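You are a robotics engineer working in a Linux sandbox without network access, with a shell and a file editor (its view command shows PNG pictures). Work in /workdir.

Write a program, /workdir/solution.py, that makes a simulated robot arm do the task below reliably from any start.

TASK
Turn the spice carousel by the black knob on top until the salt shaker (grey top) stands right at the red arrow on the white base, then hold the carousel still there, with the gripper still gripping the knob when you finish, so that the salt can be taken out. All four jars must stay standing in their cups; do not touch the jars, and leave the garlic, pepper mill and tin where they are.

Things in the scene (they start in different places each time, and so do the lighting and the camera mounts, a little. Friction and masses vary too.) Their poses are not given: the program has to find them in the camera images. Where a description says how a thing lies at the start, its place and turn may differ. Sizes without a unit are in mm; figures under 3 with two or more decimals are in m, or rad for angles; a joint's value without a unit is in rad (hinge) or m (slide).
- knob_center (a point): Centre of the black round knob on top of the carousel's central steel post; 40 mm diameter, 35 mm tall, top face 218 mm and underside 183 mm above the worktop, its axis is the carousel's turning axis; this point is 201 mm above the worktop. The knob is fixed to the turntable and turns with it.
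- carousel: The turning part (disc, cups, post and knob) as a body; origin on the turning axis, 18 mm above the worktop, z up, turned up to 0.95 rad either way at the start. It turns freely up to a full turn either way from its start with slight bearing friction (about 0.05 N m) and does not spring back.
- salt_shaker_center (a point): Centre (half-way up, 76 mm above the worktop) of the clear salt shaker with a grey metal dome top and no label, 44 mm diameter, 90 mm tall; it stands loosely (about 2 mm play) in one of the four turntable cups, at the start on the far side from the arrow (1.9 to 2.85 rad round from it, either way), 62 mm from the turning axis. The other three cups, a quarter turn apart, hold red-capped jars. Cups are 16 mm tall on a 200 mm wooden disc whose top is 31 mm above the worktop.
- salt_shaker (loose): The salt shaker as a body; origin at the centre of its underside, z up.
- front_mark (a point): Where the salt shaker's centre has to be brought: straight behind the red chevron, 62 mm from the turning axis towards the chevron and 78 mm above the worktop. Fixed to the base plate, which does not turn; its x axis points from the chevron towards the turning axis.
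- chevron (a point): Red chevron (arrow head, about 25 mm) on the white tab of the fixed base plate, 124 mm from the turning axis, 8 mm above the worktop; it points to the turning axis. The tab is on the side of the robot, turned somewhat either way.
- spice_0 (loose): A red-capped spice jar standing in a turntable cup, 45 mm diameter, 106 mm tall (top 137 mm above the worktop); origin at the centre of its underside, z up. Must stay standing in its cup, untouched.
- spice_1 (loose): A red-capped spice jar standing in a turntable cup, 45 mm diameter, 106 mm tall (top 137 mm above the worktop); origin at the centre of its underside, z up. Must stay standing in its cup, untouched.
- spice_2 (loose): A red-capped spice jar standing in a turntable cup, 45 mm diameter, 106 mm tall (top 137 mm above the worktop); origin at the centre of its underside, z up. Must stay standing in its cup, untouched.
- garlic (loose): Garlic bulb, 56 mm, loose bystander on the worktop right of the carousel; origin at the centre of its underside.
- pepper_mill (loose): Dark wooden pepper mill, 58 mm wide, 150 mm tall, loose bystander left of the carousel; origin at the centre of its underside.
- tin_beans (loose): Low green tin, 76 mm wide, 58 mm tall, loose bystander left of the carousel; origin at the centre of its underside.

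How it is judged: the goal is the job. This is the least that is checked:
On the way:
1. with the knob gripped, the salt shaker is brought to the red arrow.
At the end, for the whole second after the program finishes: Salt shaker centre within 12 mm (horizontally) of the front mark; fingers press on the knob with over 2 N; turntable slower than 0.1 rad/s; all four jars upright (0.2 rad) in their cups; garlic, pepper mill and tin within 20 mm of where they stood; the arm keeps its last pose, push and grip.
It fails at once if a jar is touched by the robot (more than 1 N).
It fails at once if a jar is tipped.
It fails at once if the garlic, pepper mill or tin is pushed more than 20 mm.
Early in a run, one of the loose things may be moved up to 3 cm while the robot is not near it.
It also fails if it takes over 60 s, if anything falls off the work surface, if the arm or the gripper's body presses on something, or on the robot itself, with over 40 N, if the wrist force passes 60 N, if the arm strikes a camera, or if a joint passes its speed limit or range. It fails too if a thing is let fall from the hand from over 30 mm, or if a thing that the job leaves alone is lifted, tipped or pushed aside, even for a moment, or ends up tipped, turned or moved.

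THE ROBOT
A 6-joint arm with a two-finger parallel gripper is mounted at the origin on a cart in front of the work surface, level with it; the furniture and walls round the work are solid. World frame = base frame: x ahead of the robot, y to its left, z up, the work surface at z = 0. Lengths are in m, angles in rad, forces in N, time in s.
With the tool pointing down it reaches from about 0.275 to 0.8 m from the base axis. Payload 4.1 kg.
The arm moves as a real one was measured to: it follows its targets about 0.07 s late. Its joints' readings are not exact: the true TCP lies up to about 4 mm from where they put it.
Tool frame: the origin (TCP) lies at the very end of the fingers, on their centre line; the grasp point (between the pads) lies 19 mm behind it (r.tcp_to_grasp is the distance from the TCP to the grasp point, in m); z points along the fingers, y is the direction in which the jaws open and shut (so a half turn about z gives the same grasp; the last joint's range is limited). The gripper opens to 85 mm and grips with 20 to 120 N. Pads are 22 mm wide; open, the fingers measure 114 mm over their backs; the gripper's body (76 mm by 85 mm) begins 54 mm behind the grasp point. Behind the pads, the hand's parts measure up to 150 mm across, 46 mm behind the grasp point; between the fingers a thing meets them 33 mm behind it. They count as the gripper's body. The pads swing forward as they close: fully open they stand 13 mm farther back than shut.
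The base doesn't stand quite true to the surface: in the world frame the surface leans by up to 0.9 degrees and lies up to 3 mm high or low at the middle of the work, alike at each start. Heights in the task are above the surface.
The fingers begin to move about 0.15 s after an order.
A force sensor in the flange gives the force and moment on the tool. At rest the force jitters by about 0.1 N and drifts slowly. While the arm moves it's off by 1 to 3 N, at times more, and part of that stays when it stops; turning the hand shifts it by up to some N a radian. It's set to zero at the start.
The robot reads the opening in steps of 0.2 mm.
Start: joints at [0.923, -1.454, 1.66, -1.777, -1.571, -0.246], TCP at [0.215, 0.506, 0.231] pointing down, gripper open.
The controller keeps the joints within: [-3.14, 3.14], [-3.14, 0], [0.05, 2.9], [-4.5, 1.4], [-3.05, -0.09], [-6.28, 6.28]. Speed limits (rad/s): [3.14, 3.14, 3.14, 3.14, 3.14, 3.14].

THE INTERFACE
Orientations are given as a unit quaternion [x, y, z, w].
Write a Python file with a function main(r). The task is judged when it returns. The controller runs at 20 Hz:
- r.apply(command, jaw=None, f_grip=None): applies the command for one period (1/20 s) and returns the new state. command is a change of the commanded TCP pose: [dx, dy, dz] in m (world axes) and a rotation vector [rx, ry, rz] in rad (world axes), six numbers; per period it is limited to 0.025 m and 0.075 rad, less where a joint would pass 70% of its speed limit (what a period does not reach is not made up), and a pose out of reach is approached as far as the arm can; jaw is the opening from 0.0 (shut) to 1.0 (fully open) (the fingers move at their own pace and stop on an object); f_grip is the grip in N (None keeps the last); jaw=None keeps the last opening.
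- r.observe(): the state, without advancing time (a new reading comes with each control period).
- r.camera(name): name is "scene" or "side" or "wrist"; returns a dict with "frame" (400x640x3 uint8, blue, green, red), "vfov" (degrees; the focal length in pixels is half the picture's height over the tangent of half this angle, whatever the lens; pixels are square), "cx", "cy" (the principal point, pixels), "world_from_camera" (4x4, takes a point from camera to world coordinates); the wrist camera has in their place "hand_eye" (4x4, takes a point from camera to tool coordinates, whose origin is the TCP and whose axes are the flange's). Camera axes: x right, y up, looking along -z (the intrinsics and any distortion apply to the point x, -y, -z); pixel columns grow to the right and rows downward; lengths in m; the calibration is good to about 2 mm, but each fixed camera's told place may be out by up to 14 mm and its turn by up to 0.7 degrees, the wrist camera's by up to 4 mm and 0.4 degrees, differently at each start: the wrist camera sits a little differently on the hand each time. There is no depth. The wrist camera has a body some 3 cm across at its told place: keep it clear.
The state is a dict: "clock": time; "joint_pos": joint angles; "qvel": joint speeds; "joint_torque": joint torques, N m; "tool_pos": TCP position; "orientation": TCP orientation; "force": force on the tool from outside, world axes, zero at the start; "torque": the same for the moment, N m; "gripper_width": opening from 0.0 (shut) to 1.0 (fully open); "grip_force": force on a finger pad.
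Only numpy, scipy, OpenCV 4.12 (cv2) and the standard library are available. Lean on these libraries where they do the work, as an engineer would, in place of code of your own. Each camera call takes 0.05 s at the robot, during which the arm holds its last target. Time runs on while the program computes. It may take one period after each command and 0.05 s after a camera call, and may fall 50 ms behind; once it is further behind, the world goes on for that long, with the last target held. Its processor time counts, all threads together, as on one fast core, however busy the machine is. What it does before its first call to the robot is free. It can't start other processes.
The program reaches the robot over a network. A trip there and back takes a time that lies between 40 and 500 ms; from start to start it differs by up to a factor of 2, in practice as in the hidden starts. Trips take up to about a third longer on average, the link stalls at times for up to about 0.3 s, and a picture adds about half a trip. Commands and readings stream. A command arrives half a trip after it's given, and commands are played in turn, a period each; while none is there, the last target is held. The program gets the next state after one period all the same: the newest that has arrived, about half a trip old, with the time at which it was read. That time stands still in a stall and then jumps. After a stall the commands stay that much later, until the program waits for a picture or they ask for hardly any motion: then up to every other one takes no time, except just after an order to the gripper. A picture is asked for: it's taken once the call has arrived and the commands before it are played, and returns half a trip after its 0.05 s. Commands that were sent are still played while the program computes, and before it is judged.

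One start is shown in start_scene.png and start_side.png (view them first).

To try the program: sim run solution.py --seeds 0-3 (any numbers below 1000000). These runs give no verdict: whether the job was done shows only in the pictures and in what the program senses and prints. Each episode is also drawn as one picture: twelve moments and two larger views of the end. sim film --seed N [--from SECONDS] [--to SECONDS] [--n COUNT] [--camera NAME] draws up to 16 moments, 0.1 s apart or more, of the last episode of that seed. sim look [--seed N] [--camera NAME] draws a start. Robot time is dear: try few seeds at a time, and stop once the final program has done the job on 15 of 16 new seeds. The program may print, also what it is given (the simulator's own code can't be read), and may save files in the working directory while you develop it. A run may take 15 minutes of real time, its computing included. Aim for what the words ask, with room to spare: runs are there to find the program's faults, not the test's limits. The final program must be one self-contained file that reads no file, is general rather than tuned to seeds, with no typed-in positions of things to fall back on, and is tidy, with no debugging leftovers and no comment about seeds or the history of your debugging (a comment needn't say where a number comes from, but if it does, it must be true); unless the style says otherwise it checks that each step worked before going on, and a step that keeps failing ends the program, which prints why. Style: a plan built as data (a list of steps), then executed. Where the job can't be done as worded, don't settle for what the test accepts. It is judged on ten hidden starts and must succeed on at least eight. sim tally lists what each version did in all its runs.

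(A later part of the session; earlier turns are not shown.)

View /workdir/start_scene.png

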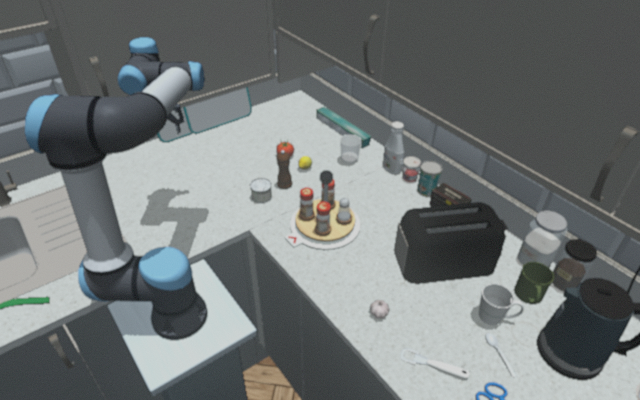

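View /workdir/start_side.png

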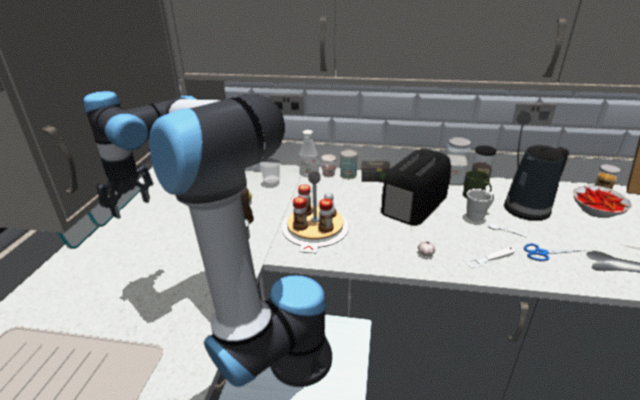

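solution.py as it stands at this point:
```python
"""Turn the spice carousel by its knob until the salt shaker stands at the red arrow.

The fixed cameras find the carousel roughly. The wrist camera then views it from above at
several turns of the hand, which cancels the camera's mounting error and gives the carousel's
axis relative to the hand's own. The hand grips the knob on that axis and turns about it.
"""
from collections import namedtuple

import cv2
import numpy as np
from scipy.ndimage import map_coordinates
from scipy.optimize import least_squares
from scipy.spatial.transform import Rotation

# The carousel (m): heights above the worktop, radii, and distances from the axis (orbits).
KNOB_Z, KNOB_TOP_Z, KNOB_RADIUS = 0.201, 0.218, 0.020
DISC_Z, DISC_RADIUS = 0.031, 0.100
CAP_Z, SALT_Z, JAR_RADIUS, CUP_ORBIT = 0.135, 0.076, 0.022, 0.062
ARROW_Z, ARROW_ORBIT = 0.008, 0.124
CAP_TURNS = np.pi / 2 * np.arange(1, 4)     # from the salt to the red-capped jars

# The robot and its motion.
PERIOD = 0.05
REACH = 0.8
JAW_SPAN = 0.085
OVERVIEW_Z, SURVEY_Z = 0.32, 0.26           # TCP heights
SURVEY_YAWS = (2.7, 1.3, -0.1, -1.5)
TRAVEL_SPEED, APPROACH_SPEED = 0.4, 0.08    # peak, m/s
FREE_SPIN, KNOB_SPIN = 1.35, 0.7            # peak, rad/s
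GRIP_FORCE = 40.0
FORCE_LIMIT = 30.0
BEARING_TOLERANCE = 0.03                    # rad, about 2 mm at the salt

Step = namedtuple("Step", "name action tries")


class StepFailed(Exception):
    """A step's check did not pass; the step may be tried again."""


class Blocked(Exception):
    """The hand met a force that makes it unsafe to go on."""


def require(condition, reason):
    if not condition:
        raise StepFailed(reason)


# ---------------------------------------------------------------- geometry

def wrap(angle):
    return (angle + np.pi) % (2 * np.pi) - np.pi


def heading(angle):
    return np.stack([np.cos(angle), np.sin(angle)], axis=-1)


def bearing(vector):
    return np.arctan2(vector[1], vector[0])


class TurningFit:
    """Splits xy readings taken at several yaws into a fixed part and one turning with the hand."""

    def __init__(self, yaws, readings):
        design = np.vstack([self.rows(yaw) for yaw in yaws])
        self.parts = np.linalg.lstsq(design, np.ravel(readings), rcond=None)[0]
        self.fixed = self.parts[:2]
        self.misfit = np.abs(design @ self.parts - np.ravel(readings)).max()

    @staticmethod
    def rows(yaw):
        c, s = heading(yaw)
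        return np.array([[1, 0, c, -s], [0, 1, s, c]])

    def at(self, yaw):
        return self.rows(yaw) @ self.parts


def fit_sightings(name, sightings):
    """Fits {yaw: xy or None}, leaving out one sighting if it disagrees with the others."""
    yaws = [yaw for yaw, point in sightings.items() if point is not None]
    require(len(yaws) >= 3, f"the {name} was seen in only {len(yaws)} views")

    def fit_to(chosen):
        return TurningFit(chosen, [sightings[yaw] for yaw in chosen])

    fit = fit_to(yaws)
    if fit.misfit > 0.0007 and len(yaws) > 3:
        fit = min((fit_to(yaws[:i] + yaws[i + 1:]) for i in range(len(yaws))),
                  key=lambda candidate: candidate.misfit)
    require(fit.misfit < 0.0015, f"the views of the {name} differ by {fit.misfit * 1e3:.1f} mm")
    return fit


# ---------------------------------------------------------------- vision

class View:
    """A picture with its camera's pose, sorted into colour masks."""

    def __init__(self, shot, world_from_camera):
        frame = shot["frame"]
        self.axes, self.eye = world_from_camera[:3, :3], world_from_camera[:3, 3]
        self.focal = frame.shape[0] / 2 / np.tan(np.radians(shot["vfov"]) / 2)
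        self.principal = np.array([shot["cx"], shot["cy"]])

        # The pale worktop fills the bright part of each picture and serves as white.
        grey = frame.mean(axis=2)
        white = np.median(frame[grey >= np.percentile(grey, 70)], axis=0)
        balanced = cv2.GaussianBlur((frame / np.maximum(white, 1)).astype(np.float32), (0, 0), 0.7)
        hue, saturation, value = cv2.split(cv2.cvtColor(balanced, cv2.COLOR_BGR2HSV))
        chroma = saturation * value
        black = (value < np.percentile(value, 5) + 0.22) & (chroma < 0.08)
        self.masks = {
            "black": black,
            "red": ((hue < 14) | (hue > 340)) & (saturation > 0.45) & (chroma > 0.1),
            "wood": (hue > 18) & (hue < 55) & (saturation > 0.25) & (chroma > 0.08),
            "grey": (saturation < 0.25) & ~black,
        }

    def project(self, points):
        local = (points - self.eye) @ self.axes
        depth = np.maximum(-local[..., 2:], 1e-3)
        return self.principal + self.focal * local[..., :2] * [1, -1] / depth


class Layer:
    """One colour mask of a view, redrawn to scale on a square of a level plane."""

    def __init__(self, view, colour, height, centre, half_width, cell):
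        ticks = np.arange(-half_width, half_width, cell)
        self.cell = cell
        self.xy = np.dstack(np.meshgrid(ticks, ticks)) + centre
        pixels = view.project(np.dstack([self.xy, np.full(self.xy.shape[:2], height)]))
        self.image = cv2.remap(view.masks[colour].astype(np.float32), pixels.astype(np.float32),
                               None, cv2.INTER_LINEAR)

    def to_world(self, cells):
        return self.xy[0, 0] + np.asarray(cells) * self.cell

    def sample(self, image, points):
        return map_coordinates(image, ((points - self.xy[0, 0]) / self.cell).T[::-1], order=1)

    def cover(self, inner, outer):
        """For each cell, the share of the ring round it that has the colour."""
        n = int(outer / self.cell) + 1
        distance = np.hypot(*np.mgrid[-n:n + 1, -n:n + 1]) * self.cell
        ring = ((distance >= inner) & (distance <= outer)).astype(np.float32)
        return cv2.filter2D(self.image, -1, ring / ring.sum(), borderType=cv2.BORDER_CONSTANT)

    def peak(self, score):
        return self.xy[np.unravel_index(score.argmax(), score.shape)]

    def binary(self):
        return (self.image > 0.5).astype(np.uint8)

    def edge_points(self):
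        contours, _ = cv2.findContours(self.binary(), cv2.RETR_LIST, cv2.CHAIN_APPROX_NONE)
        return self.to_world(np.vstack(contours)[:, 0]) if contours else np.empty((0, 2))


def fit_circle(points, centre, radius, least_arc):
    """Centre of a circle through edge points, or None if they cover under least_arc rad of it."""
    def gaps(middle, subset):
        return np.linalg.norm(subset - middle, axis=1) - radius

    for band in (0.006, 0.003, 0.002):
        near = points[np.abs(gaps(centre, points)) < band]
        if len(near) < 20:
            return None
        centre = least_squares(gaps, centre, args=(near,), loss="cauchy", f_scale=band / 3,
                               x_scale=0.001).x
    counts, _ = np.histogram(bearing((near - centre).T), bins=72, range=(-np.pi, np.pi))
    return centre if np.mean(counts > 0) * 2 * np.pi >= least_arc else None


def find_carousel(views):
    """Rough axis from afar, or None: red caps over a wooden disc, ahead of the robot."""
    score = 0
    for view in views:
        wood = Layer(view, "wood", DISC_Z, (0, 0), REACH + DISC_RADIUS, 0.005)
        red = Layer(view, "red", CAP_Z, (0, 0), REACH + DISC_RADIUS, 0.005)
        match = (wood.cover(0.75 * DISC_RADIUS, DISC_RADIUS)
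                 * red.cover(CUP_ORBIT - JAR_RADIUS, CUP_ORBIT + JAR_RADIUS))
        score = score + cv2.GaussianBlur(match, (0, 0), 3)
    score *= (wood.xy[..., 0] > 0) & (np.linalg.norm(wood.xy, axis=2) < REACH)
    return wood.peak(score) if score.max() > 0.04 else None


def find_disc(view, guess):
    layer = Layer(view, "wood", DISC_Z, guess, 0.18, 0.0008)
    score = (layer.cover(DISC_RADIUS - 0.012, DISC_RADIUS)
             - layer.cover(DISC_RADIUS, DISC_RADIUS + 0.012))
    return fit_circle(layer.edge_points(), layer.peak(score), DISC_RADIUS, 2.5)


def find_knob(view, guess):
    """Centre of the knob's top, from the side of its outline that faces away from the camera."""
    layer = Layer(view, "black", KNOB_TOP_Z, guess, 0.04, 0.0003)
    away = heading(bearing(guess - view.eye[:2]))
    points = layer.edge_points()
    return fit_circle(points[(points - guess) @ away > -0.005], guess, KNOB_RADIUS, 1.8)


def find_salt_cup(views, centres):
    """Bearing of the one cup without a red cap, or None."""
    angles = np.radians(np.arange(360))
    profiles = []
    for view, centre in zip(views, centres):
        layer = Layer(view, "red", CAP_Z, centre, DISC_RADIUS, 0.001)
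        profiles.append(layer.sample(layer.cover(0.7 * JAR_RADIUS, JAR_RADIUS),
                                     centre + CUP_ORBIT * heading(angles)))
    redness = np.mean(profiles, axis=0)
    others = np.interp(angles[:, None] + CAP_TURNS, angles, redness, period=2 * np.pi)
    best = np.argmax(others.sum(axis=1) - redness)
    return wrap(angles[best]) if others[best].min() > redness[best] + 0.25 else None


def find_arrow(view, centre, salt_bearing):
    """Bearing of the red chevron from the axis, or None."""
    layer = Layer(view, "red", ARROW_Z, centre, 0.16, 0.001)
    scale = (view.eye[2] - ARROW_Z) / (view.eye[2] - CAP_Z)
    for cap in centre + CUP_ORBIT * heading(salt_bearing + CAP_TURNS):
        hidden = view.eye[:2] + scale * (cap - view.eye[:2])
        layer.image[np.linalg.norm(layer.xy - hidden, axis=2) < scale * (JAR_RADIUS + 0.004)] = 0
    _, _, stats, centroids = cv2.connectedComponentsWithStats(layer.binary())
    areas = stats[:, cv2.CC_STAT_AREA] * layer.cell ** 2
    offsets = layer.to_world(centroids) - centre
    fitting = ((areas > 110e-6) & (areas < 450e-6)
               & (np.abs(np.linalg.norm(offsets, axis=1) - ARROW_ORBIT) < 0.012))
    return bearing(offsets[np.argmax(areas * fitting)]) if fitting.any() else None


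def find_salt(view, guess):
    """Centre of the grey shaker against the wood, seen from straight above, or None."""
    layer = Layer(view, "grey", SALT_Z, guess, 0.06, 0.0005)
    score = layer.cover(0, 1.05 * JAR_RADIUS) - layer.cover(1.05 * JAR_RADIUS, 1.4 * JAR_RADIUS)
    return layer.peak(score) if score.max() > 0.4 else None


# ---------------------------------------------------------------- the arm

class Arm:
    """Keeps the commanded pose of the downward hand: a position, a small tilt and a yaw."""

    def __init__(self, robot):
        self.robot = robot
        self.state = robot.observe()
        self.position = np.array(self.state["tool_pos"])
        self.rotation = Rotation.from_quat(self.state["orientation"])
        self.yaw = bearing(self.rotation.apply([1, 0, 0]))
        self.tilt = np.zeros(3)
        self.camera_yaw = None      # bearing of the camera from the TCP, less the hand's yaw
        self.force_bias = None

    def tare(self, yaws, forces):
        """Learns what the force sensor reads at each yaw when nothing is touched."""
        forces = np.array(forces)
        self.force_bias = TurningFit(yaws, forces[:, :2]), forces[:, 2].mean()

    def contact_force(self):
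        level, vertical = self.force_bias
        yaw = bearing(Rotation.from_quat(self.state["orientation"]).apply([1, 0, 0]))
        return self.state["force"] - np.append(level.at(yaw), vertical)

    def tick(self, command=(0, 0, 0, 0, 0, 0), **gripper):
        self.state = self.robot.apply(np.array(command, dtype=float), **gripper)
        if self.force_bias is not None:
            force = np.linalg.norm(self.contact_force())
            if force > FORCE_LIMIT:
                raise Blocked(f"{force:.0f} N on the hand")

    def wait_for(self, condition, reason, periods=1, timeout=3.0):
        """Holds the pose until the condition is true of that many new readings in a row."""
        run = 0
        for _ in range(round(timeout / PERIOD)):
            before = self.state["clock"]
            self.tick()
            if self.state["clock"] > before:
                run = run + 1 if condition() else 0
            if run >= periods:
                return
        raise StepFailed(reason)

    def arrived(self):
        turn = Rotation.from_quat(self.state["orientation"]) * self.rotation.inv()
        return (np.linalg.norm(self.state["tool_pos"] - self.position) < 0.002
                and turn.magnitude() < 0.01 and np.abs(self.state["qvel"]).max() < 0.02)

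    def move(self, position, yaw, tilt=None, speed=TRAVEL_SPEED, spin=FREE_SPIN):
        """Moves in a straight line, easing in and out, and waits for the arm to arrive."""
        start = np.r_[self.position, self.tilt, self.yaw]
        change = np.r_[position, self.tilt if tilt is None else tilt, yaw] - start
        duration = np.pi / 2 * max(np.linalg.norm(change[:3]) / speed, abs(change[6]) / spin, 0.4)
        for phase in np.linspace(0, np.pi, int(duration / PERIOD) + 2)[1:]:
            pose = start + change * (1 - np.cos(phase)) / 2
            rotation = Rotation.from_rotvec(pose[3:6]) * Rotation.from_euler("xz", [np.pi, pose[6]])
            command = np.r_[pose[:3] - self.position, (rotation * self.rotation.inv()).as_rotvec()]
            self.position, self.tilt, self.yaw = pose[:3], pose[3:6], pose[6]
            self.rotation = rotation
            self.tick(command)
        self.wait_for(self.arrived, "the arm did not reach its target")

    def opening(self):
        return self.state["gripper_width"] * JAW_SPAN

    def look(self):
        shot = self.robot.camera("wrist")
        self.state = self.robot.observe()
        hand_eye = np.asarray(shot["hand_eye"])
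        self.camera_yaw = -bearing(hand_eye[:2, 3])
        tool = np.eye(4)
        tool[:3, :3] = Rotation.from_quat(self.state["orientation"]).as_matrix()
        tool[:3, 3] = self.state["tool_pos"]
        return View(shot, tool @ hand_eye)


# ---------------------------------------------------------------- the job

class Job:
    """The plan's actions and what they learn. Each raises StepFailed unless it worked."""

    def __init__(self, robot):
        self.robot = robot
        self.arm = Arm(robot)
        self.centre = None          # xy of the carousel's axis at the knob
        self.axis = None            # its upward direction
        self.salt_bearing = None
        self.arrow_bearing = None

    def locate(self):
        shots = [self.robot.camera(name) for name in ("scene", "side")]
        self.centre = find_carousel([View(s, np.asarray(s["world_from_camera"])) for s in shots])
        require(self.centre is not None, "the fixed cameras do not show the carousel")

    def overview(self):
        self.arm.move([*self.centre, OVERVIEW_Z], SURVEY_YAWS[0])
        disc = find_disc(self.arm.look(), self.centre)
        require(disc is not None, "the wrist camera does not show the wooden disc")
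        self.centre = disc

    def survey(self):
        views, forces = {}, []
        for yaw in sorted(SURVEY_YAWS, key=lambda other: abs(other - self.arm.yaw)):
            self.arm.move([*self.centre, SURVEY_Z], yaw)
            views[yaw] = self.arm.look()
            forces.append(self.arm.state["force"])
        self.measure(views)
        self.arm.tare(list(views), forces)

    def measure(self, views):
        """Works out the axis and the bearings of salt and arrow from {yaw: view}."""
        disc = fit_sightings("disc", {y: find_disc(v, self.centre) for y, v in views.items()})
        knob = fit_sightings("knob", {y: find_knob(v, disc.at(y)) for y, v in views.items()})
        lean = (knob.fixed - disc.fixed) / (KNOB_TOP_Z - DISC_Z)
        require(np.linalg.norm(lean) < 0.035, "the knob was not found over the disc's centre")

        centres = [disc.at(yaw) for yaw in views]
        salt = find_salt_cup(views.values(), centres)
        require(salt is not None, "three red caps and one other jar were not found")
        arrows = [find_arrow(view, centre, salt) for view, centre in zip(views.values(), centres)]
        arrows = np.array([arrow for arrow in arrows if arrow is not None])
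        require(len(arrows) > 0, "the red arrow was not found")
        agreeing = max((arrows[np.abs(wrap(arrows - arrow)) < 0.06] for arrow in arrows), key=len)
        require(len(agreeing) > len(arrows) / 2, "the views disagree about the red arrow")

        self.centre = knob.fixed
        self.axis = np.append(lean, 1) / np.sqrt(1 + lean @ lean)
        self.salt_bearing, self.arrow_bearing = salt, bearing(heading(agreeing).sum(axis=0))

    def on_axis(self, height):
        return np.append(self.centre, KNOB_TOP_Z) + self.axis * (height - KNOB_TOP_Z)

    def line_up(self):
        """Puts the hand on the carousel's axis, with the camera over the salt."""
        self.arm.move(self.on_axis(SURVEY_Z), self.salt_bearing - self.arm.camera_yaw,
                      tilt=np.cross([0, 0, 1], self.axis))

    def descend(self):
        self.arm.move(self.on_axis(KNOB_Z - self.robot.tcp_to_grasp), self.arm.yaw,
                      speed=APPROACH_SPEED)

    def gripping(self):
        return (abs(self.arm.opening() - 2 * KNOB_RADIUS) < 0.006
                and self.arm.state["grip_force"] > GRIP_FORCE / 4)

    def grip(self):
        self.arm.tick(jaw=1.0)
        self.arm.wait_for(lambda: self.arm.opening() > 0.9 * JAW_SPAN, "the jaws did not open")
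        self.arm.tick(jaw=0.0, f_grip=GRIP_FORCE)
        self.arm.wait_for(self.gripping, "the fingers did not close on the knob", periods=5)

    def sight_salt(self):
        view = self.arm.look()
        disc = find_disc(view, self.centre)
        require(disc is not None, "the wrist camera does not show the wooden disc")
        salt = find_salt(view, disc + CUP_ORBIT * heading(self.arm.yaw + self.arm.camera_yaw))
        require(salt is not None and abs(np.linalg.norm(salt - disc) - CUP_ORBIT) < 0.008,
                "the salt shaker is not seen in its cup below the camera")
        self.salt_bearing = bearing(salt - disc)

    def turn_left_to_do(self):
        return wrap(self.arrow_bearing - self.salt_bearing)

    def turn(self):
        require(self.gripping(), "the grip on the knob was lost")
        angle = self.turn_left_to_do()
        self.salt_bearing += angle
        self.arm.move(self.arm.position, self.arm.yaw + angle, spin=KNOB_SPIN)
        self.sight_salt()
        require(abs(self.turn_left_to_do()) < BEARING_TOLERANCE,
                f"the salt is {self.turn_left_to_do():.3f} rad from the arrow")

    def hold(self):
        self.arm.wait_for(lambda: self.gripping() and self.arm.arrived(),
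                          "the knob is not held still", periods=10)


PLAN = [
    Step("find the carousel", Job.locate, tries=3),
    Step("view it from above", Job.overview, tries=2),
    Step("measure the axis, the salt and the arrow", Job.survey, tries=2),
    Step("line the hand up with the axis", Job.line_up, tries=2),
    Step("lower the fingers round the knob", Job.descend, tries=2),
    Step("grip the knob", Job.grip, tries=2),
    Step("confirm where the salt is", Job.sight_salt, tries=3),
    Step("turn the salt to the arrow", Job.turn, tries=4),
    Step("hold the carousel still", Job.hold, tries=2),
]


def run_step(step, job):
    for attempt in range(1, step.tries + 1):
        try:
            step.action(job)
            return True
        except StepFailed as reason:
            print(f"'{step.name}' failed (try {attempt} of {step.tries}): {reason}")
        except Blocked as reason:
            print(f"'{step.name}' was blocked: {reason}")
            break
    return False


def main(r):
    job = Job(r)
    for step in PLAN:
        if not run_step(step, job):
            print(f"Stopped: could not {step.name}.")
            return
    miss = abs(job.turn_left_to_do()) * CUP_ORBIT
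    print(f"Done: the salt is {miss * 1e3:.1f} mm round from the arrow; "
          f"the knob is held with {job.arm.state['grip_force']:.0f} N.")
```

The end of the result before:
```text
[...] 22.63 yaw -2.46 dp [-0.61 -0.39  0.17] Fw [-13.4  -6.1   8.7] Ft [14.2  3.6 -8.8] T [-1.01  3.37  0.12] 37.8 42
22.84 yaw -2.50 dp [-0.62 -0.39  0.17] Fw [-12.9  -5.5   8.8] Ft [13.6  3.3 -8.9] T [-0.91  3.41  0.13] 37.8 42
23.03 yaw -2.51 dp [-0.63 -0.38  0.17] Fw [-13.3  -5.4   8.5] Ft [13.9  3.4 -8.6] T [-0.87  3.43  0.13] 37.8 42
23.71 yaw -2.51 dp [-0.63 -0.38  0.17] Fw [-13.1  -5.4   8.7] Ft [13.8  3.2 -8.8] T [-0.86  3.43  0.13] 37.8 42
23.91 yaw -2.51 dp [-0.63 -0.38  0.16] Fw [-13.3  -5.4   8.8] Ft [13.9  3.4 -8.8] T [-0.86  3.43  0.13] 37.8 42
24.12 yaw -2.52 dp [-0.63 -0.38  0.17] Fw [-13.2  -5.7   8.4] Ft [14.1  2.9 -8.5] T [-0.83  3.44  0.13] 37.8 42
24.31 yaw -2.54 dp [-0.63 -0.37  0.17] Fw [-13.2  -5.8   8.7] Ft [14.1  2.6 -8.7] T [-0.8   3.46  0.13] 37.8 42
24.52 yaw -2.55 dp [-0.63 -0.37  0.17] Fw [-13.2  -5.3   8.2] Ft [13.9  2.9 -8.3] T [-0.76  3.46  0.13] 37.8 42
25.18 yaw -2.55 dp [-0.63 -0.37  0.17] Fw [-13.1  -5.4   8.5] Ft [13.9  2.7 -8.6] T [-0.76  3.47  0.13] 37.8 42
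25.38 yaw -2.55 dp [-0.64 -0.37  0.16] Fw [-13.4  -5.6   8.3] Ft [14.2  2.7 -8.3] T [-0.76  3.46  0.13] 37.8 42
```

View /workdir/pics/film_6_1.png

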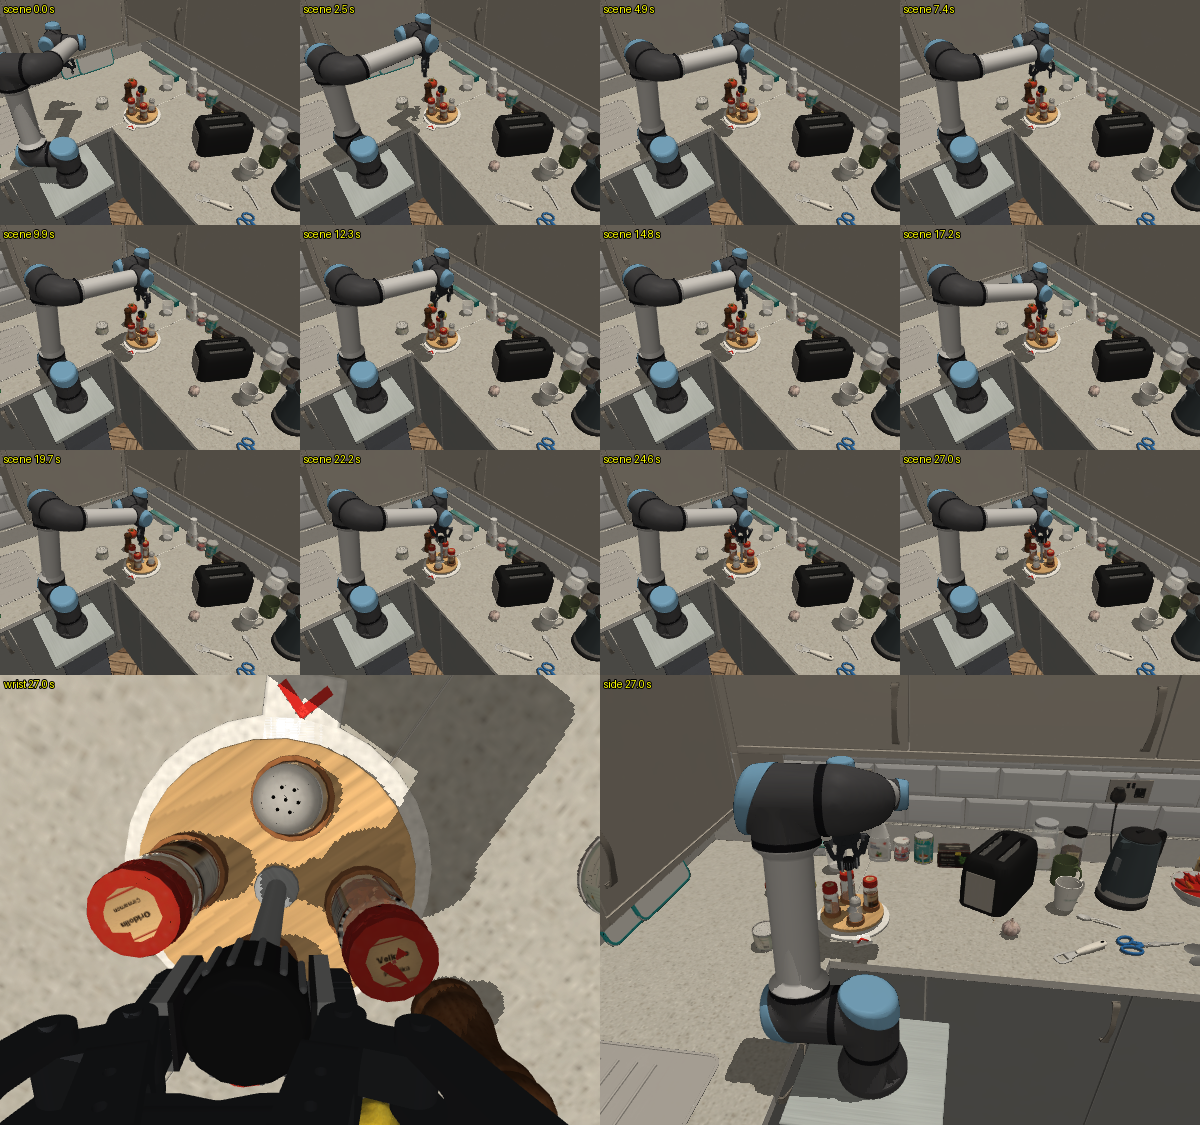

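```bash
cd /workdir; python3 - <<'E'
s=open('solution.py').read()
def rep(a,b):
    global s
    assert s.count(a)==1,a
    s=s.replace(a,b)
rep("from collections import namedtuple\n","from collections import deque, namedtuple\nfrom functools import partial\n")
rep('''GRIP_FORCE = 40.0
FORCE_LIMIT = 30.0
BEARING_TOLERANCE = 0.03                    # rad, about 2 mm at the salt
''','''CLOSING_SPEED = 0.015                       # m/s, as the pads meet the knob
GRIP_FORCE = 40.0                           # N
FORCE_LIMIT = 35.0                          # N
GIVE_RATE, GIVE_LIMIT = 3e-5, 0.003         # yielding to side load: m/s per N, and m in all
''')
rep('''        self.force_bias = None

''','''        self.force_bias = None
        self.recent_loads = deque([0.0], maxlen=3)
        self.yielding = False
        self.give = np.zeros(3)     # how far the hand has yielded from its position

''')
a=s.index("    def tick(");b=s.index("    def wait_for")
s=s[:a]+'''    def tick(self, command=(0, 0, 0, 0, 0, 0), **gripper):
        """Runs one control period, yielding to side load if asked and guarding the force."""
        command = np.array(command, dtype=float)
        if self.yielding:
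            give = np.clip(self.give + GIVE_RATE * PERIOD * self.contact_force() * [1, 1, 0],
                           -GIVE_LIMIT, GIVE_LIMIT)
            command[:3] += give - self.give
            self.give = give
        self.state = self.robot.apply(command, **gripper)
        if self.force_bias is not None:
            self.recent_loads.append(np.linalg.norm(self.contact_force()))
            if min(self.recent_loads) > FORCE_LIMIT:
                raise Blocked(f"{self.recent_loads[-1]:.0f} N on the hand")

'''+s[b:]
rep('''- self.position) < 0.002''','''- self.position - self.give) < 0.003''')
rep('''        self.arm.tick(jaw=1.0)
        self.arm.wait_for(lambda: self.arm.opening() > 0.9 * JAW_SPAN, "the jaws did not open")
        self.arm.tick(jaw=0.0, f_grip=GRIP_FORCE)
        self.arm.wait_for(self.gripping, "the fingers did not close on the knob", periods=5)
''','''        for gap in np.arange(0.016, -0.006, -CLOSING_SPEED * PERIOD):
            self.arm.tick(jaw=(2 * KNOB_RADIUS + gap) / JAW_SPAN, f_grip=GRIP_FORCE)
        self.arm.tick(jaw=0.0)
        self.arm.wait_for(self.gripping, "the fingers did not close on the knob", periods=5)
        self.arm.yielding = True
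''')
rep('''    def turn(self):
''','''    def turn(self, tolerance):
        """Turns by what the last sighting calls for, then looks again."""
''')
rep("< BEARING_TOLERANCE","< tolerance")
rep('''Job.turn, tries=4),
''','''partial(Job.turn, tolerance=0.15), tries=2),
    Step("trim the turn", partial(Job.turn, tolerance=0.025), tries=4),
''')
open('solution.py','w').write(s)
E
cat solution.py tail.py > dev.py; sim run dev.py --seeds 0,2,3,4
```

```text
seed 0: ran (29.13 s, 0.63 s of it while the program computed)
  peaks (forces smoothed over 0.04 s; joint_speed as a share of its limit): {'wrist_N': 10.38, 'joint_speed': 0.59}
  printed:
    0.0 find the carou [ 0.515 -0.055] None None None None 0.0849 0.0
    4.1 view it from a [ 0.5507 -0.0601] None None None None 0.0849 0.0
    12.9 measure the ax [ 0.5459 -0.0561] [-0.0085  0.008   0.9999] 0.489 2.65 [-0.   0.1 -0.2] 0.0849 0.0
    16.1 line the hand  [ 0.5459 -0.0561] [-0.0085  0.008   0.9999] 0.489 2.65 [ 0.3 -0.1 -0.5] 0.0849 0.0
    17.9 lower the fing [ 0.5459 -0.0561] [-0.0085  0.008   0.9999] 0.489 2.65 [ 0.2  0.4 -0.3] 0.0849 0.0
    19.7 grip the knob [ 0.5459 -0.0561] [-0.0085  0.008   0.9999] 0.489 2.65 [-6.2  4.1  6.7] 0.038 40.1
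    20.2 confirm where  [ 0.5459 -0.0561] [-0.0085  0.008   0.9999] 0.519 2.65 [-5.8  4.2  6.8] 0.038 40.1
    25.8 turn the salt  [ 0.5459 -0.0561] [-0.0085  0.008   0.9999] 2.649 2.65 [-1.6  1.2  3.3] 0.038 40.0
    26.9 trim the turn [ 0.5459 -0.0561] [-0.0085  0.008   0.9999] 2.65 2.65 [-1.3  0.7  2.9] 0.038 39.9
    27.6 hold the carou [ 0.5459 -0.0561] [-0.0085  0.008   0.9999] 2.65 2.65 [-1.1  0.6  3. ] 0.038 40.0
    Done: the salt is 0.0 mm round from the arrow; the knob is held with 40 N.
    data/r_08282.pkl
seed 2: ran (26.61 s, 0.53 s of it while the program computed)
  peaks (forces smoothed over 0.04 s; joint_speed as a share of its limit): {'wrist_N': 10.82, 'joint_speed': 0.59}
  printed:
    0.0 find the carou [ 0.52 -0.02] None None None None 0.0849 0.0
    4.0 view it from a [ 0.5252 -0.034 ] None None None None 0.0849 0.0
    12.7 measure the ax [ 0.5196 -0.032 ] [-0.0082  0.007   0.9999] -1.606 2.712 [0.1 0.1 0.1] 0.0849 0.0
    14.0 line the hand  [ 0.5196 -0.032 ] [-0.0082  0.007   0.9999] -1.606 2.712 [ 0.5 -0.2 -0.5] 0.0849 0.0
    15.8 lower the fing [ 0.5196 -0.032 ] [-0.0082  0.007   0.9999] -1.606 2.712 [-0.2  0.2  0.1] 0.0849 0.0
    17.7 grip the knob [ 0.5196 -0.032 ] [-0.0082  0.007   0.9999] -1.606 2.712 [-7.2  0.2  5.9] 0.038 40.1
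    18.1 confirm where  [ 0.5196 -0.032 ] [-0.0082  0.007   0.9999] -1.651 2.712 [-7.  0.  6.] 0.038 40.1
    23.2 turn the salt  [ 0.5196 -0.032 ] [-0.0082  0.007   0.9999] 2.739 2.712 [-3.3  3.7  4.9] 0.038 40.0
    24.5 trim the turn [ 0.5196 -0.032 ] [-0.0082  0.007   0.9999] 2.716 2.712 [-2.   3.3  4.3] 0.038 40.0
    25.1 hold the carou [ 0.5196 -0.032 ] [-0.0082  0.007   0.9999] 2.716 2.712 [-2.   3.   4.3] 0.038 40.0
    Done: the salt is 0.2 mm round from the arrow; the knob is held with 40 N.
    data/r_98600.pkl
seed 3: ran (33.06 s, 0.62 s of it while the program computed)
  peaks (forces smoothed over 0.04 s; joint_speed as a share of its limit): {'wrist_N': 8.2, 'joint_speed': 0.58}
  printed:
    0.0 find the carou [ 0.54  -0.045] None None None None 0.0849 0.0
    4.6 view it from a [ 0.5501 -0.0426] None None None None 0.0849 0.0
    14.3 measure the ax [ 0.5478 -0.0393] [-0.0086  0.0084  0.9999] 0.576 -3.039 [ 0.  -0.2  0.3] 0.0849 0.0
    17.7 line the hand  [ 0.5478 -0.0393] [-0.0086  0.0084  0.9999] 0.576 -3.039 [ 0.3 -0.2 -0.1] 0.0849 0.0
    19.6 lower the fing [ 0.5478 -0.0393] [-0.0086  0.0084  0.9999] 0.576 -3.039 [0.1 0.  0.3] 0.0849 0.0
    21.6 grip the knob [ 0.5478 -0.0393] [-0.0086  0.0084  0.9999] 0.576 -3.039 [-5.   2.6  5.4] 0.038 40.2
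    22.2 confirm where  [ 0.5478 -0.0393] [-0.0086  0.0084  0.9999] 0.58 -3.039 [-5.   2.6  5.4] 0.038 40.2
    29.2 turn the salt  [ 0.5478 -0.0393] [-0.0086  0.0084  0.9999] -3.094 -3.039 [-0.8  0.   2.4] 0.038 40.1
    30.8 trim the turn [ 0.5478 -0.0393] [-0.0086  0.0084  0.9999] -3.041 -3.039 [-0.4 -0.5  2.3] 0.038 40.1
    31.4 hold the carou [ 0.5478 -0.0393] [-0.0086  0.0084  0.9999] -3.041 -3.039 [-0.6 -0.5  2.3] 0.038 40.1
    Done: the salt is 0.2 mm round from the arrow; the knob is held with 40 N.
    data/r_00256.pkl
seed 4: ran (28.97 s, 0.65 s of it while the program computed)
  peaks (forces smoothed over 0.04 s; joint_speed as a share of its limit): {'wrist_N': 10.7, 'joint_speed': 0.6}
  printed:
    0.0 find the carou [ 0.51  -0.065] None None None None 0.0849 0.0
    4.6 view it from a [ 0.5372 -0.0667] None None None None 0.0849 0.0
    14.1 measure the ax [ 0.5342 -0.064 ] [-0.0083  0.0061  0.9999] -1.728 2.479 [-0.1 -0.2 -0.2] 0.0849 0.0
    15.4 line the hand  [ 0.5342 -0.064 ] [-0.0083  0.0061  0.9999] -1.728 2.479 [ 0.4 -0.5 -0.2] 0.0849 0.0
    17.3 lower the fing [ 0.5342 -0.064 ] [-0.0083  0.0061  0.9999] -1.728 2.479 [ 0.2 -0.2  0.1] 0.0849 0.0
    19.2 grip the knob [ 0.5342 -0.064 ] [-0.0083  0.0061  0.9999] -1.728 2.479 [-7.8  0.5  6.6] 0.038 40.0
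    19.7 confirm where  [ 0.5342 -0.064 ] [-0.0083  0.0061  0.9999] -1.766 2.479 [-7.7  0.   6.4] 0.038 40.0
    25.3 turn the salt  [ 0.5342 -0.064 ] [-0.0083  0.0061  0.9999] 2.498 2.479 [-1.7  1.8  3.5] 0.038 39.8
    26.8 trim the turn [ 0.5342 -0.064 ] [-0.0083  0.0061  0.9999] 2.49 2.479 [-0.9  1.8  3. ] 0.038 39.8
    27.4 hold the carou [ 0.5342 -0.064 ] [-0.0083  0.0061  0.9999] 2.49 2.479 [-0.7  1.8  2.9] 0.038 39.8
    Done: the salt is 0.7 mm round from the arrow; the knob is held with 40 N.
    data/r_49008.pkl
seed 0 drawn, picture: /workdir/pics/film_10_0.png
seed 2 drawn, picture: /workdir/pics/film_10_2.png
seed 3 drawn, picture: /workdir/pics/film_10_3.png
seed 4 drawn, picture: /workdir/pics/film_10_4.png
4 run
```

```bash
cd /workdir; cat > chk.py <<'E'
import pickle,sys,glob,os,numpy as np,cv2,solution as S,off
fs=sorted(glob.glob('data/r_*'),key=os.path.getmtime)[-int(sys.argv[1]):];T=[]
for f in fs:
    sh,st=pickle.load(open(f,'rb'));V=[off.view(c) for c in sh]
    sc=[]
    for v in V[:2]:
        w=S.Layer(v,'wood',S.DISC_Z,(0,0),.9,.005);r=S.Layer(v,'red',S.CAP_Z,(0,0),.9,.005);sc.append(cv2.GaussianBlur(w.cover(.075,.1)*r.cover(.04,.084),(0,0),3))
    c=sh[3]['s']['tool_pos'][:2];t=sum(sc)
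    D=S.TurningFit([v.yaw for v in V[3:7]],[S.find_disc(v,c) for v in V[3:7]]);K=S.TurningFit([v.yaw for v in V[3:7]],[S.find_knob(v,D.at(v.yaw)) for v in V[3:7]])
    s=S.find_salt_cup(V[3:7],[D.at(v.yaw) for v in V[3:7]]);A=[S.find_arrow(v,D.at(v.yaw),s) for v in V[3:7]]
    print(f,'coarse %.2f %.2f false %.3f'%(sc[0].max(),sc[1].max(),t[np.linalg.norm(w.xy-c,axis=2)>.2].max()),'misfit %.2f %.2f'%(D.misfit*1e3,K.misfit*1e3),[a and round(float(a),2) for a in A],end=' ')
    for i in ((7,-1) if len(sys.argv)>2 else (-1,)):
        v=V[i];d=S.find_disc(v,c);p=S.find_salt(v,v.eye[:2]);im=sh[i]['frame'].copy()
        l=S.Layer(v,'grey',S.SALT_Z,p,.06,.0005);print('salt %.2f r %.1f'%((l.cover(0,.0231)-l.cover(.0231,.0308)).max(),np.linalg.norm(p-d)*1e3),end=' ')
        a=[x for x in A if x][0];h=S.heading(np.linspace(0,6.28,50))
        for P,z in ((p+.022*h,.076),(d+.1*h,.031),(d+np.linspace(0,.14,30)[:,None]*S.heading(a),.008)):
            for q in v.project(np.c_[P,np.full(len(P),z)]): cv2.circle(im,tuple(q.round().astype(int)),1,(0,255,0),-1)
        T.append(im[:,70:550])
    print()
while len(T)%4:T.append(T[0]*0)
cv2.imwrite('pics/m.png',np.vstack([np.hstack(T[i:i+4]) for i in range(0,len(T),4)]))
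E
python3 chk.py 4 b
```

View /workdir/pics/m.png

```text
data/r_98600.pkl coarse 0.11 0.11 false 0.028 misfit 0.17 0.13 [2.72, 2.71, None, None] salt 0.80 r 64.1 salt 0.80 r 63.4 
data/r_08282.pkl coarse 0.07 0.12 false 0.008 misfit 0.09 0.36 [2.65, 2.65, 2.65, 2.65] salt 0.86 r 60.9 salt 0.86 r 62.4 
data/r_49008.pkl coarse 0.06 0.10 false 0.006 misfit 0.49 0.30 [2.49, 2.47, 2.48, None] salt 0.68 r 62.9 salt 0.70 r 62.8 
data/r_00256.pkl coarse 0.08 0.12 false 0.016 misfit 0.10 0.26 [-3.04, -3.04, None, -3.04] salt 0.47 r 61.4 salt 0.78 r 65.5
```

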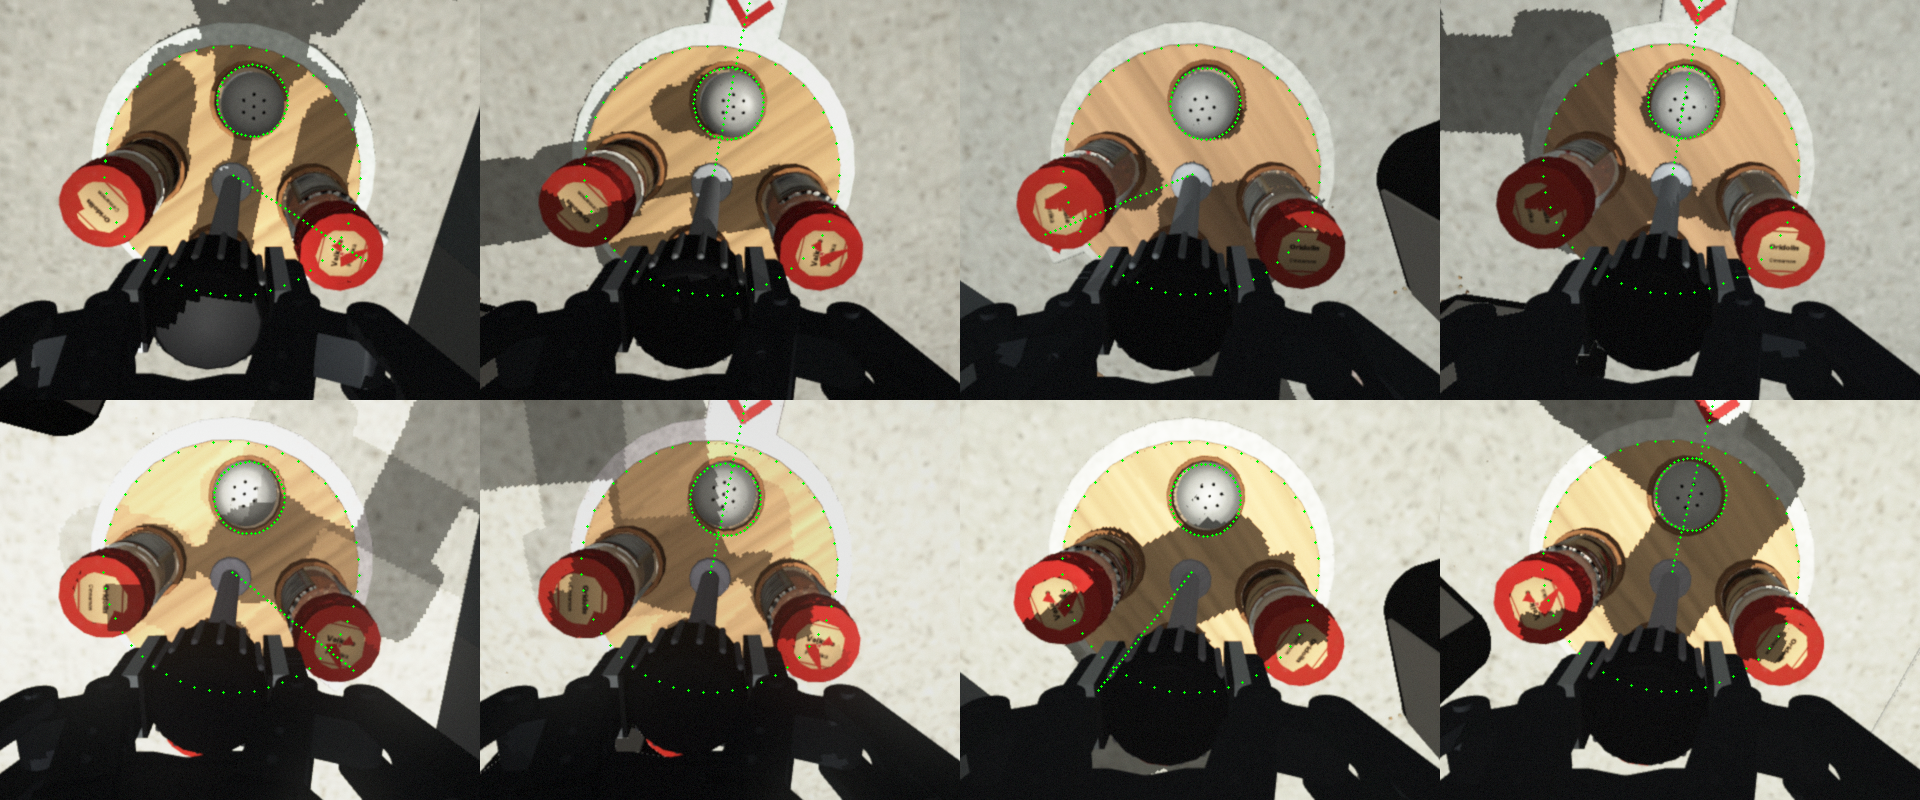

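```bash
cd /workdir; python3 - <<'E'
s=open('solution.py').read()
def rep(a,b):
    global s
    assert s.count(a)==1,a
    s=s.replace(a,b)
rep('''        self.masks = {''','''        coloured = chroma > np.clip(0.25 * value, 0.06, 0.12)   # brightly lit wood is very pale
        self.masks = {''')
rep("(hue > 18) & (hue < 55) & (saturation > 0.25) & (chroma > 0.08)","(hue > 16) & (hue < 75) & coloured")
rep("(saturation < 0.25) & ~black","~coloured & ~black")
open('solution.py','w').write(s)
E
cat > stress.py <<'E'
import pickle,sys,glob,os,numpy as np,cv2,solution as S,off
fs=sorted(glob.glob('data/r_*'),key=os.path.getmtime)
for f in fs:
    sh,st=pickle.load(open(f,'rb'));ref=None;print(f)
    for g,ga in ((1,1),(1.2,1),(.55,1),(1,.8),(1,1.25)):
        V=[off.view({**c,'frame':np.clip((c['frame']/255)**ga*g*255,0,255).astype('u1')}) for c in sh]
        j=S.Job.__new__(S.Job);j.centre=S.find_disc(V[2],S.find_carousel(V[:2]))
        try:
            j.measure({v.yaw:v for v in V[3:7]})
            b=[S.bearing(S.find_salt(v,v.eye[:2])-S.find_disc(v,j.centre)) for v in (V[7],V[-1])]
            x=np.r_[j.centre*1e3,np.r_[j.salt_bearing,j.arrow_bearing,b]*62]
            if ref is None: ref=x
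            else: print('  ',g,ga,(x-ref).round(1))
        except Exception as e: print('  ',g,ga,'FAIL',repr(e))
E
python3 stress.py; python3 chk.py 4 b; python3 - <<'E'
import pickle,off,cv2,numpy as np
R=[]
for f in ('49008','00256'):
    sh,_=pickle.load(open(f'/workdir/data/r_{f}.pkl','rb'))
    R+=[np.hstack([c['frame'][:,100:540] for c in sh[4:8]]),np.hstack([off.paint(off.view(c))[:,100:540] for c in sh[4:8]])]
cv2.imwrite('/workdir/pics/m.png',np.vstack(R))
E
```

View /workdir/pics/m.png

```text
data/r_61751.pkl
   1.2 1 [ 0.  -0.   0.   0.  -0.   0.2]
   0.55 1 [ 0. -0.  0. -0.  0. -0.]
   1 0.8 [ 0.  -0.   0.   0.3  0.  -0.4]
   1 1.25 [ 0.   0.   0.  -0.1  0.  -0. ]
data/r_98600.pkl
   1.2 1 [-0.  -0.   0.  -0.   0.1 -0.1]
   0.55 1 [-0.  0.  0.  0. -0.  0.]
   1 0.8 [-0.   0.1  0.  -0.1  0.5  0. ]
   1 1.25 [ 0.  -0.1  0.  -0.   0.   0. ]
data/r_08282.pkl
   1.2 1 [ 0.  -0.   0.   0.   0.5 -0.1]
   0.55 1 [ 0.  -0.   0.  -0.  -0.4  0. ]
   1 0.8 [ 0.   0.1  0.   0.1 -0.  -0.7]
   1 1.25 [-0.  -0.   0.   0.  -0.4  0.2]
data/r_49008.pkl
   1.2 1 [ 0.  -0.   0.   0.  -2.3  1.8]
   0.55 1 [ 0. -0.  0.  0. -0.  0.]
   1 0.8 [-0.  -0.   0.   0.   0.1  0.1]
   1 1.25 [ 0.  -0.   0.   0.   2.5  1.1]
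data/r_00256.pkl
   1.2 1 [-0.  -0.   0.   0.  -2.  -3.5]
   0.55 1 [-0.  -0.   0.   0.   0.8  0. ]
   1 0.8 [0.  0.  0.  0.1 1.6 0. ]
   1 1.25 [-0.1 -0.   0.   0.  -0.7  0.5]
data/r_98600.pkl coarse 0.12 0.12 false 0.032 misfit 0.05 0.16 [2.72, 2.71, None, None] salt 0.79 r 63.9 salt 0.79 r 62.8 
data/r_08282.pkl coarse 0.08 0.12 false 0.009 misfit 0.08 0.36 [2.65, 2.66, 2.65, 2.65] salt 0.83 r 60.4 salt 0.82 r 61.7 
data/r_49008.pkl coarse 0.07 0.11 false 0.009 misfit 0.33 0.30 [2.48, 2.48, 2.48, None] salt 0.76 r 64.2 salt 0.74 r 63.2 
data/r_00256.pkl coarse 0.09 0.13 false 0.018 misfit 0.11 0.26 [-3.04, -3.04, None, -3.04] salt 0.78 r 63.0 salt 0.80 r 64.1
```

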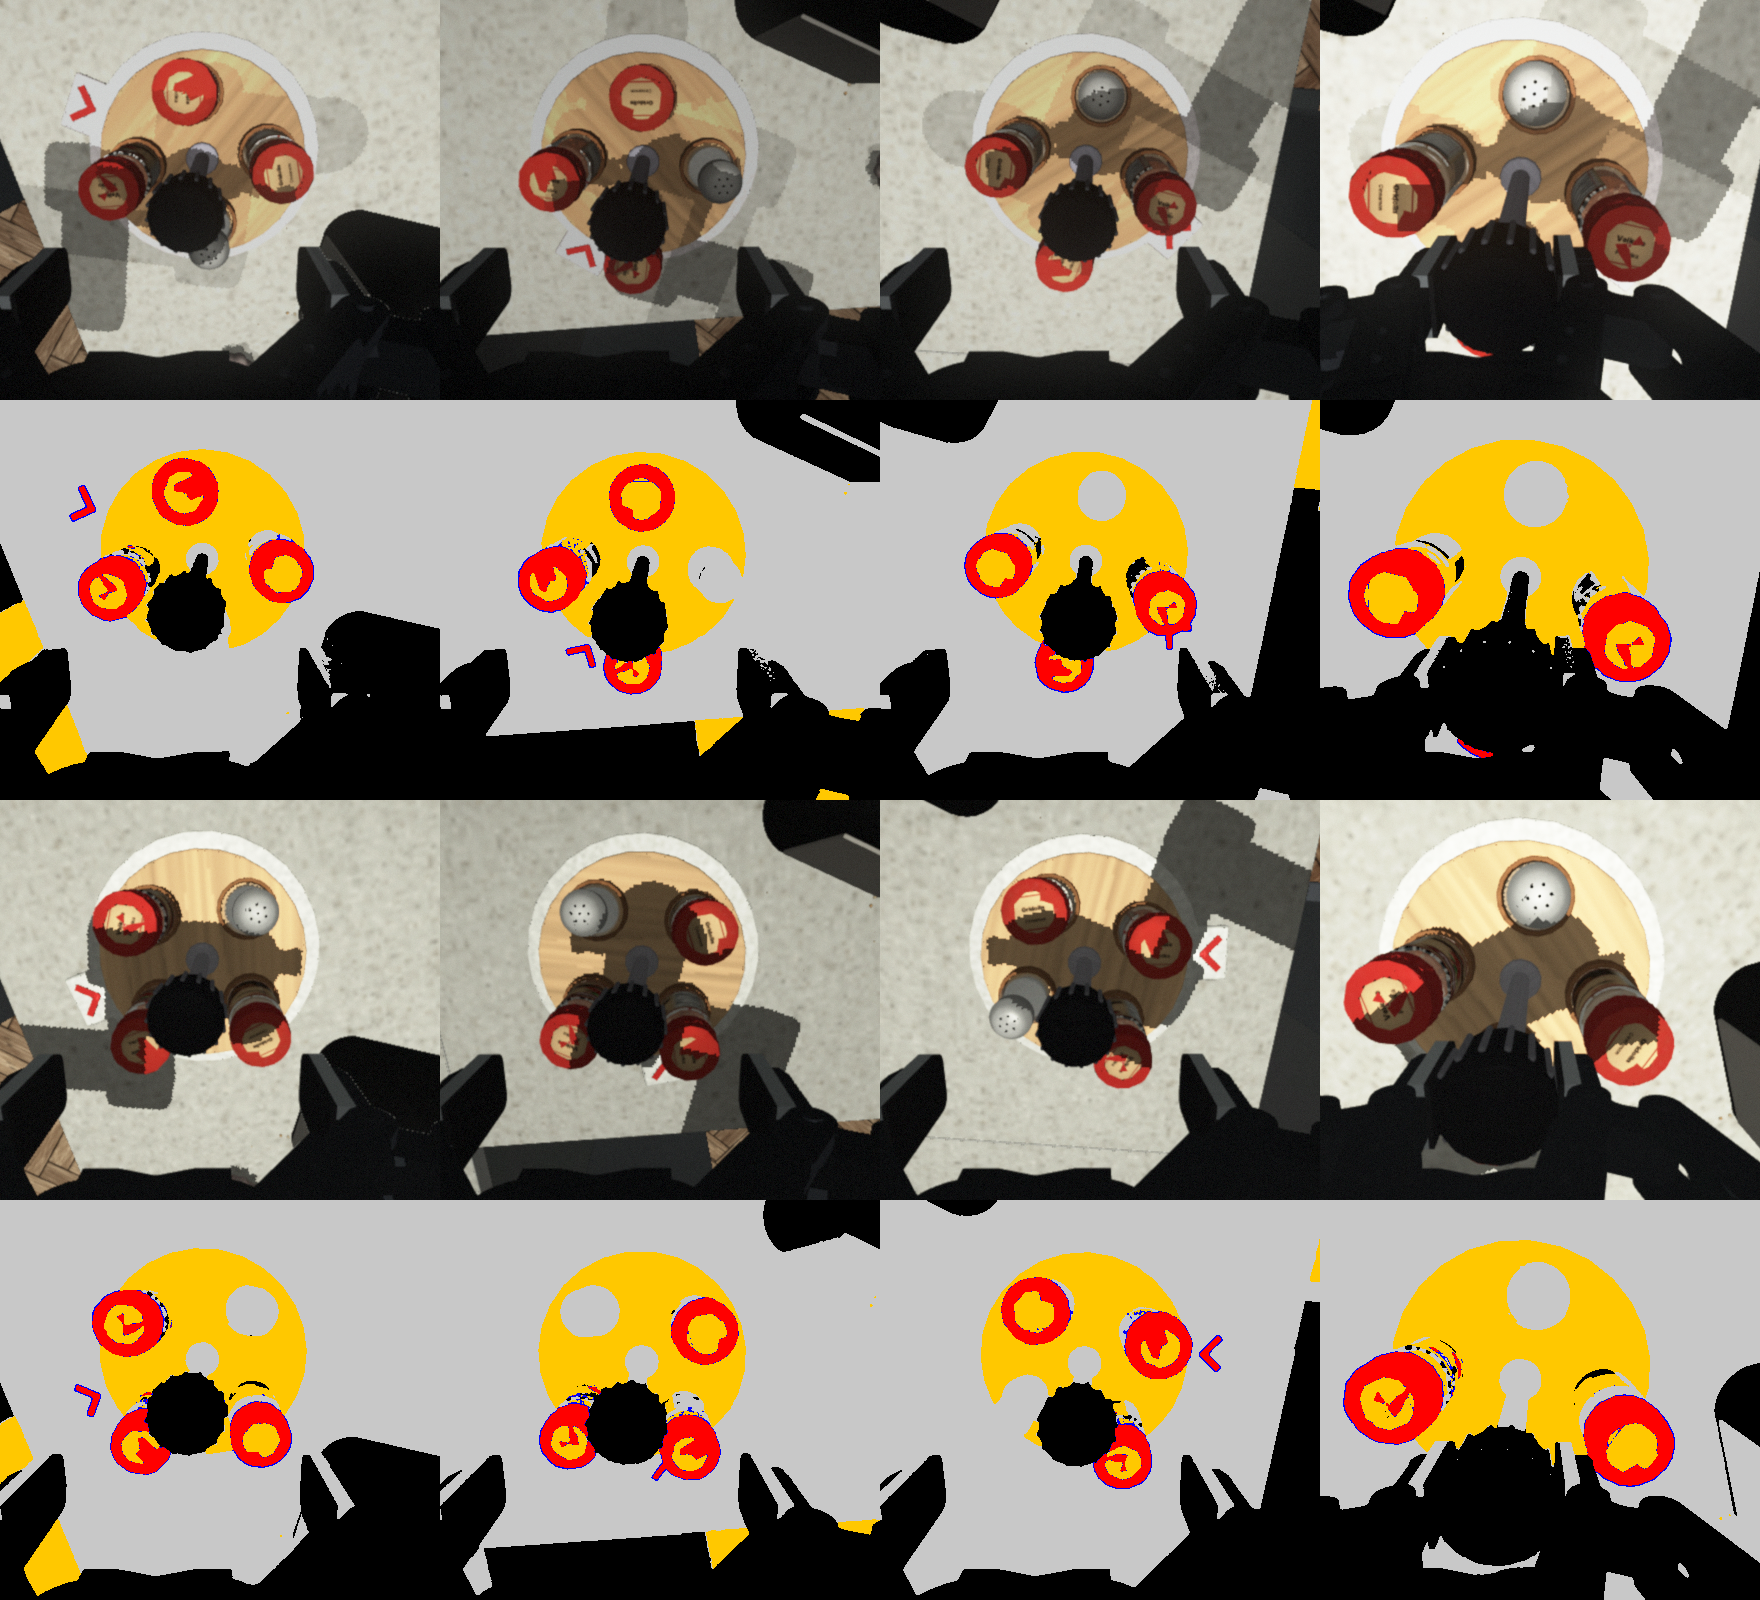

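```bash
cd /workdir; python3 - <<'E'
s=open('solution.py').read()
a='''    score = layer.cover(0, 1.05 * JAR_RADIUS) - layer.cover(1.05 * JAR_RADIUS, 1.4 * JAR_RADIUS)
'''
print(s.count(a))
s=s.replace(a,'''    dome = 0.9 * JAR_RADIUS
    score = layer.cover(0, dome) - layer.cover(dome, 1.4 * dome)
''')
open('solution.py','w').write(s)
E
python3 stress.py | tail -10; sim run solution.py --seeds 100-103
```

```text
1
data/r_49008.pkl
   1.2 1 [ 0.  -0.   0.   0.   0.2  0. ]
   0.55 1 [ 0. -0.  0.  0. -0.  0.]
   1 0.8 [-0.  -0.   0.   0.  -0.  -0.1]
   1 1.25 [ 0.  -0.   0.   0.  -0.  -0.4]
data/r_00256.pkl
   1.2 1 [-0.  -0.   0.   0.   0.3 -0.5]
   0.55 1 [-0. -0.  0.  0. -0.  0.]
   1 0.8 [0.  0.  0.  0.1 0.3 0. ]
   1 1.25 [-0.1 -0.   0.   0.  -0.   0.5]
seed 100: ran (32.23 s, 0.44 s of it while the program computed)
  peaks (forces smoothed over 0.04 s; joint_speed as a share of its limit): {'wrist_N': 8.0, 'joint_speed': 0.59}
  printed:
    Done: the salt is 0.6 mm round from the arrow; the knob is held with 40 N.
seed 101: ran (31.27 s, 0.57 s of it while the program computed)
  peaks (forces smoothed over 0.04 s; joint_speed as a share of its limit): {'wrist_N': 7.22, 'joint_speed': 0.6}
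  printed:
    Done: the salt is 0.0 mm round from the arrow; the knob is held with 40 N.
seed 102: ran (31.07 s, 0.59 s of it while the program computed)
  peaks (forces smoothed over 0.04 s; joint_speed as a share of its limit): {'wrist_N': 9.78, 'joint_speed': 0.6}
  printed:
    Done: the salt is 0.1 mm round from the arrow; the knob is held with 40 N.
seed 103: ran (32.58 s, 0.57 s of it while the program computed)
  peaks (forces smoothed over 0.04 s; joint_speed as a share of its limit): {'wrist_N': 10.37, 'joint_speed': 0.6}
  printed:
    Done: the salt is 0.0 mm round from the arrow; the knob is held with 41 N.
seed 100 drawn, picture: /workdir/pics/film_14_100.png
seed 101 drawn, picture: /workdir/pics/film_14_101.png
seed 102 drawn, picture: /workdir/pics/film_14_102.png
seed 103 drawn, picture: /workdir/pics/film_14_103.png
4 run
```

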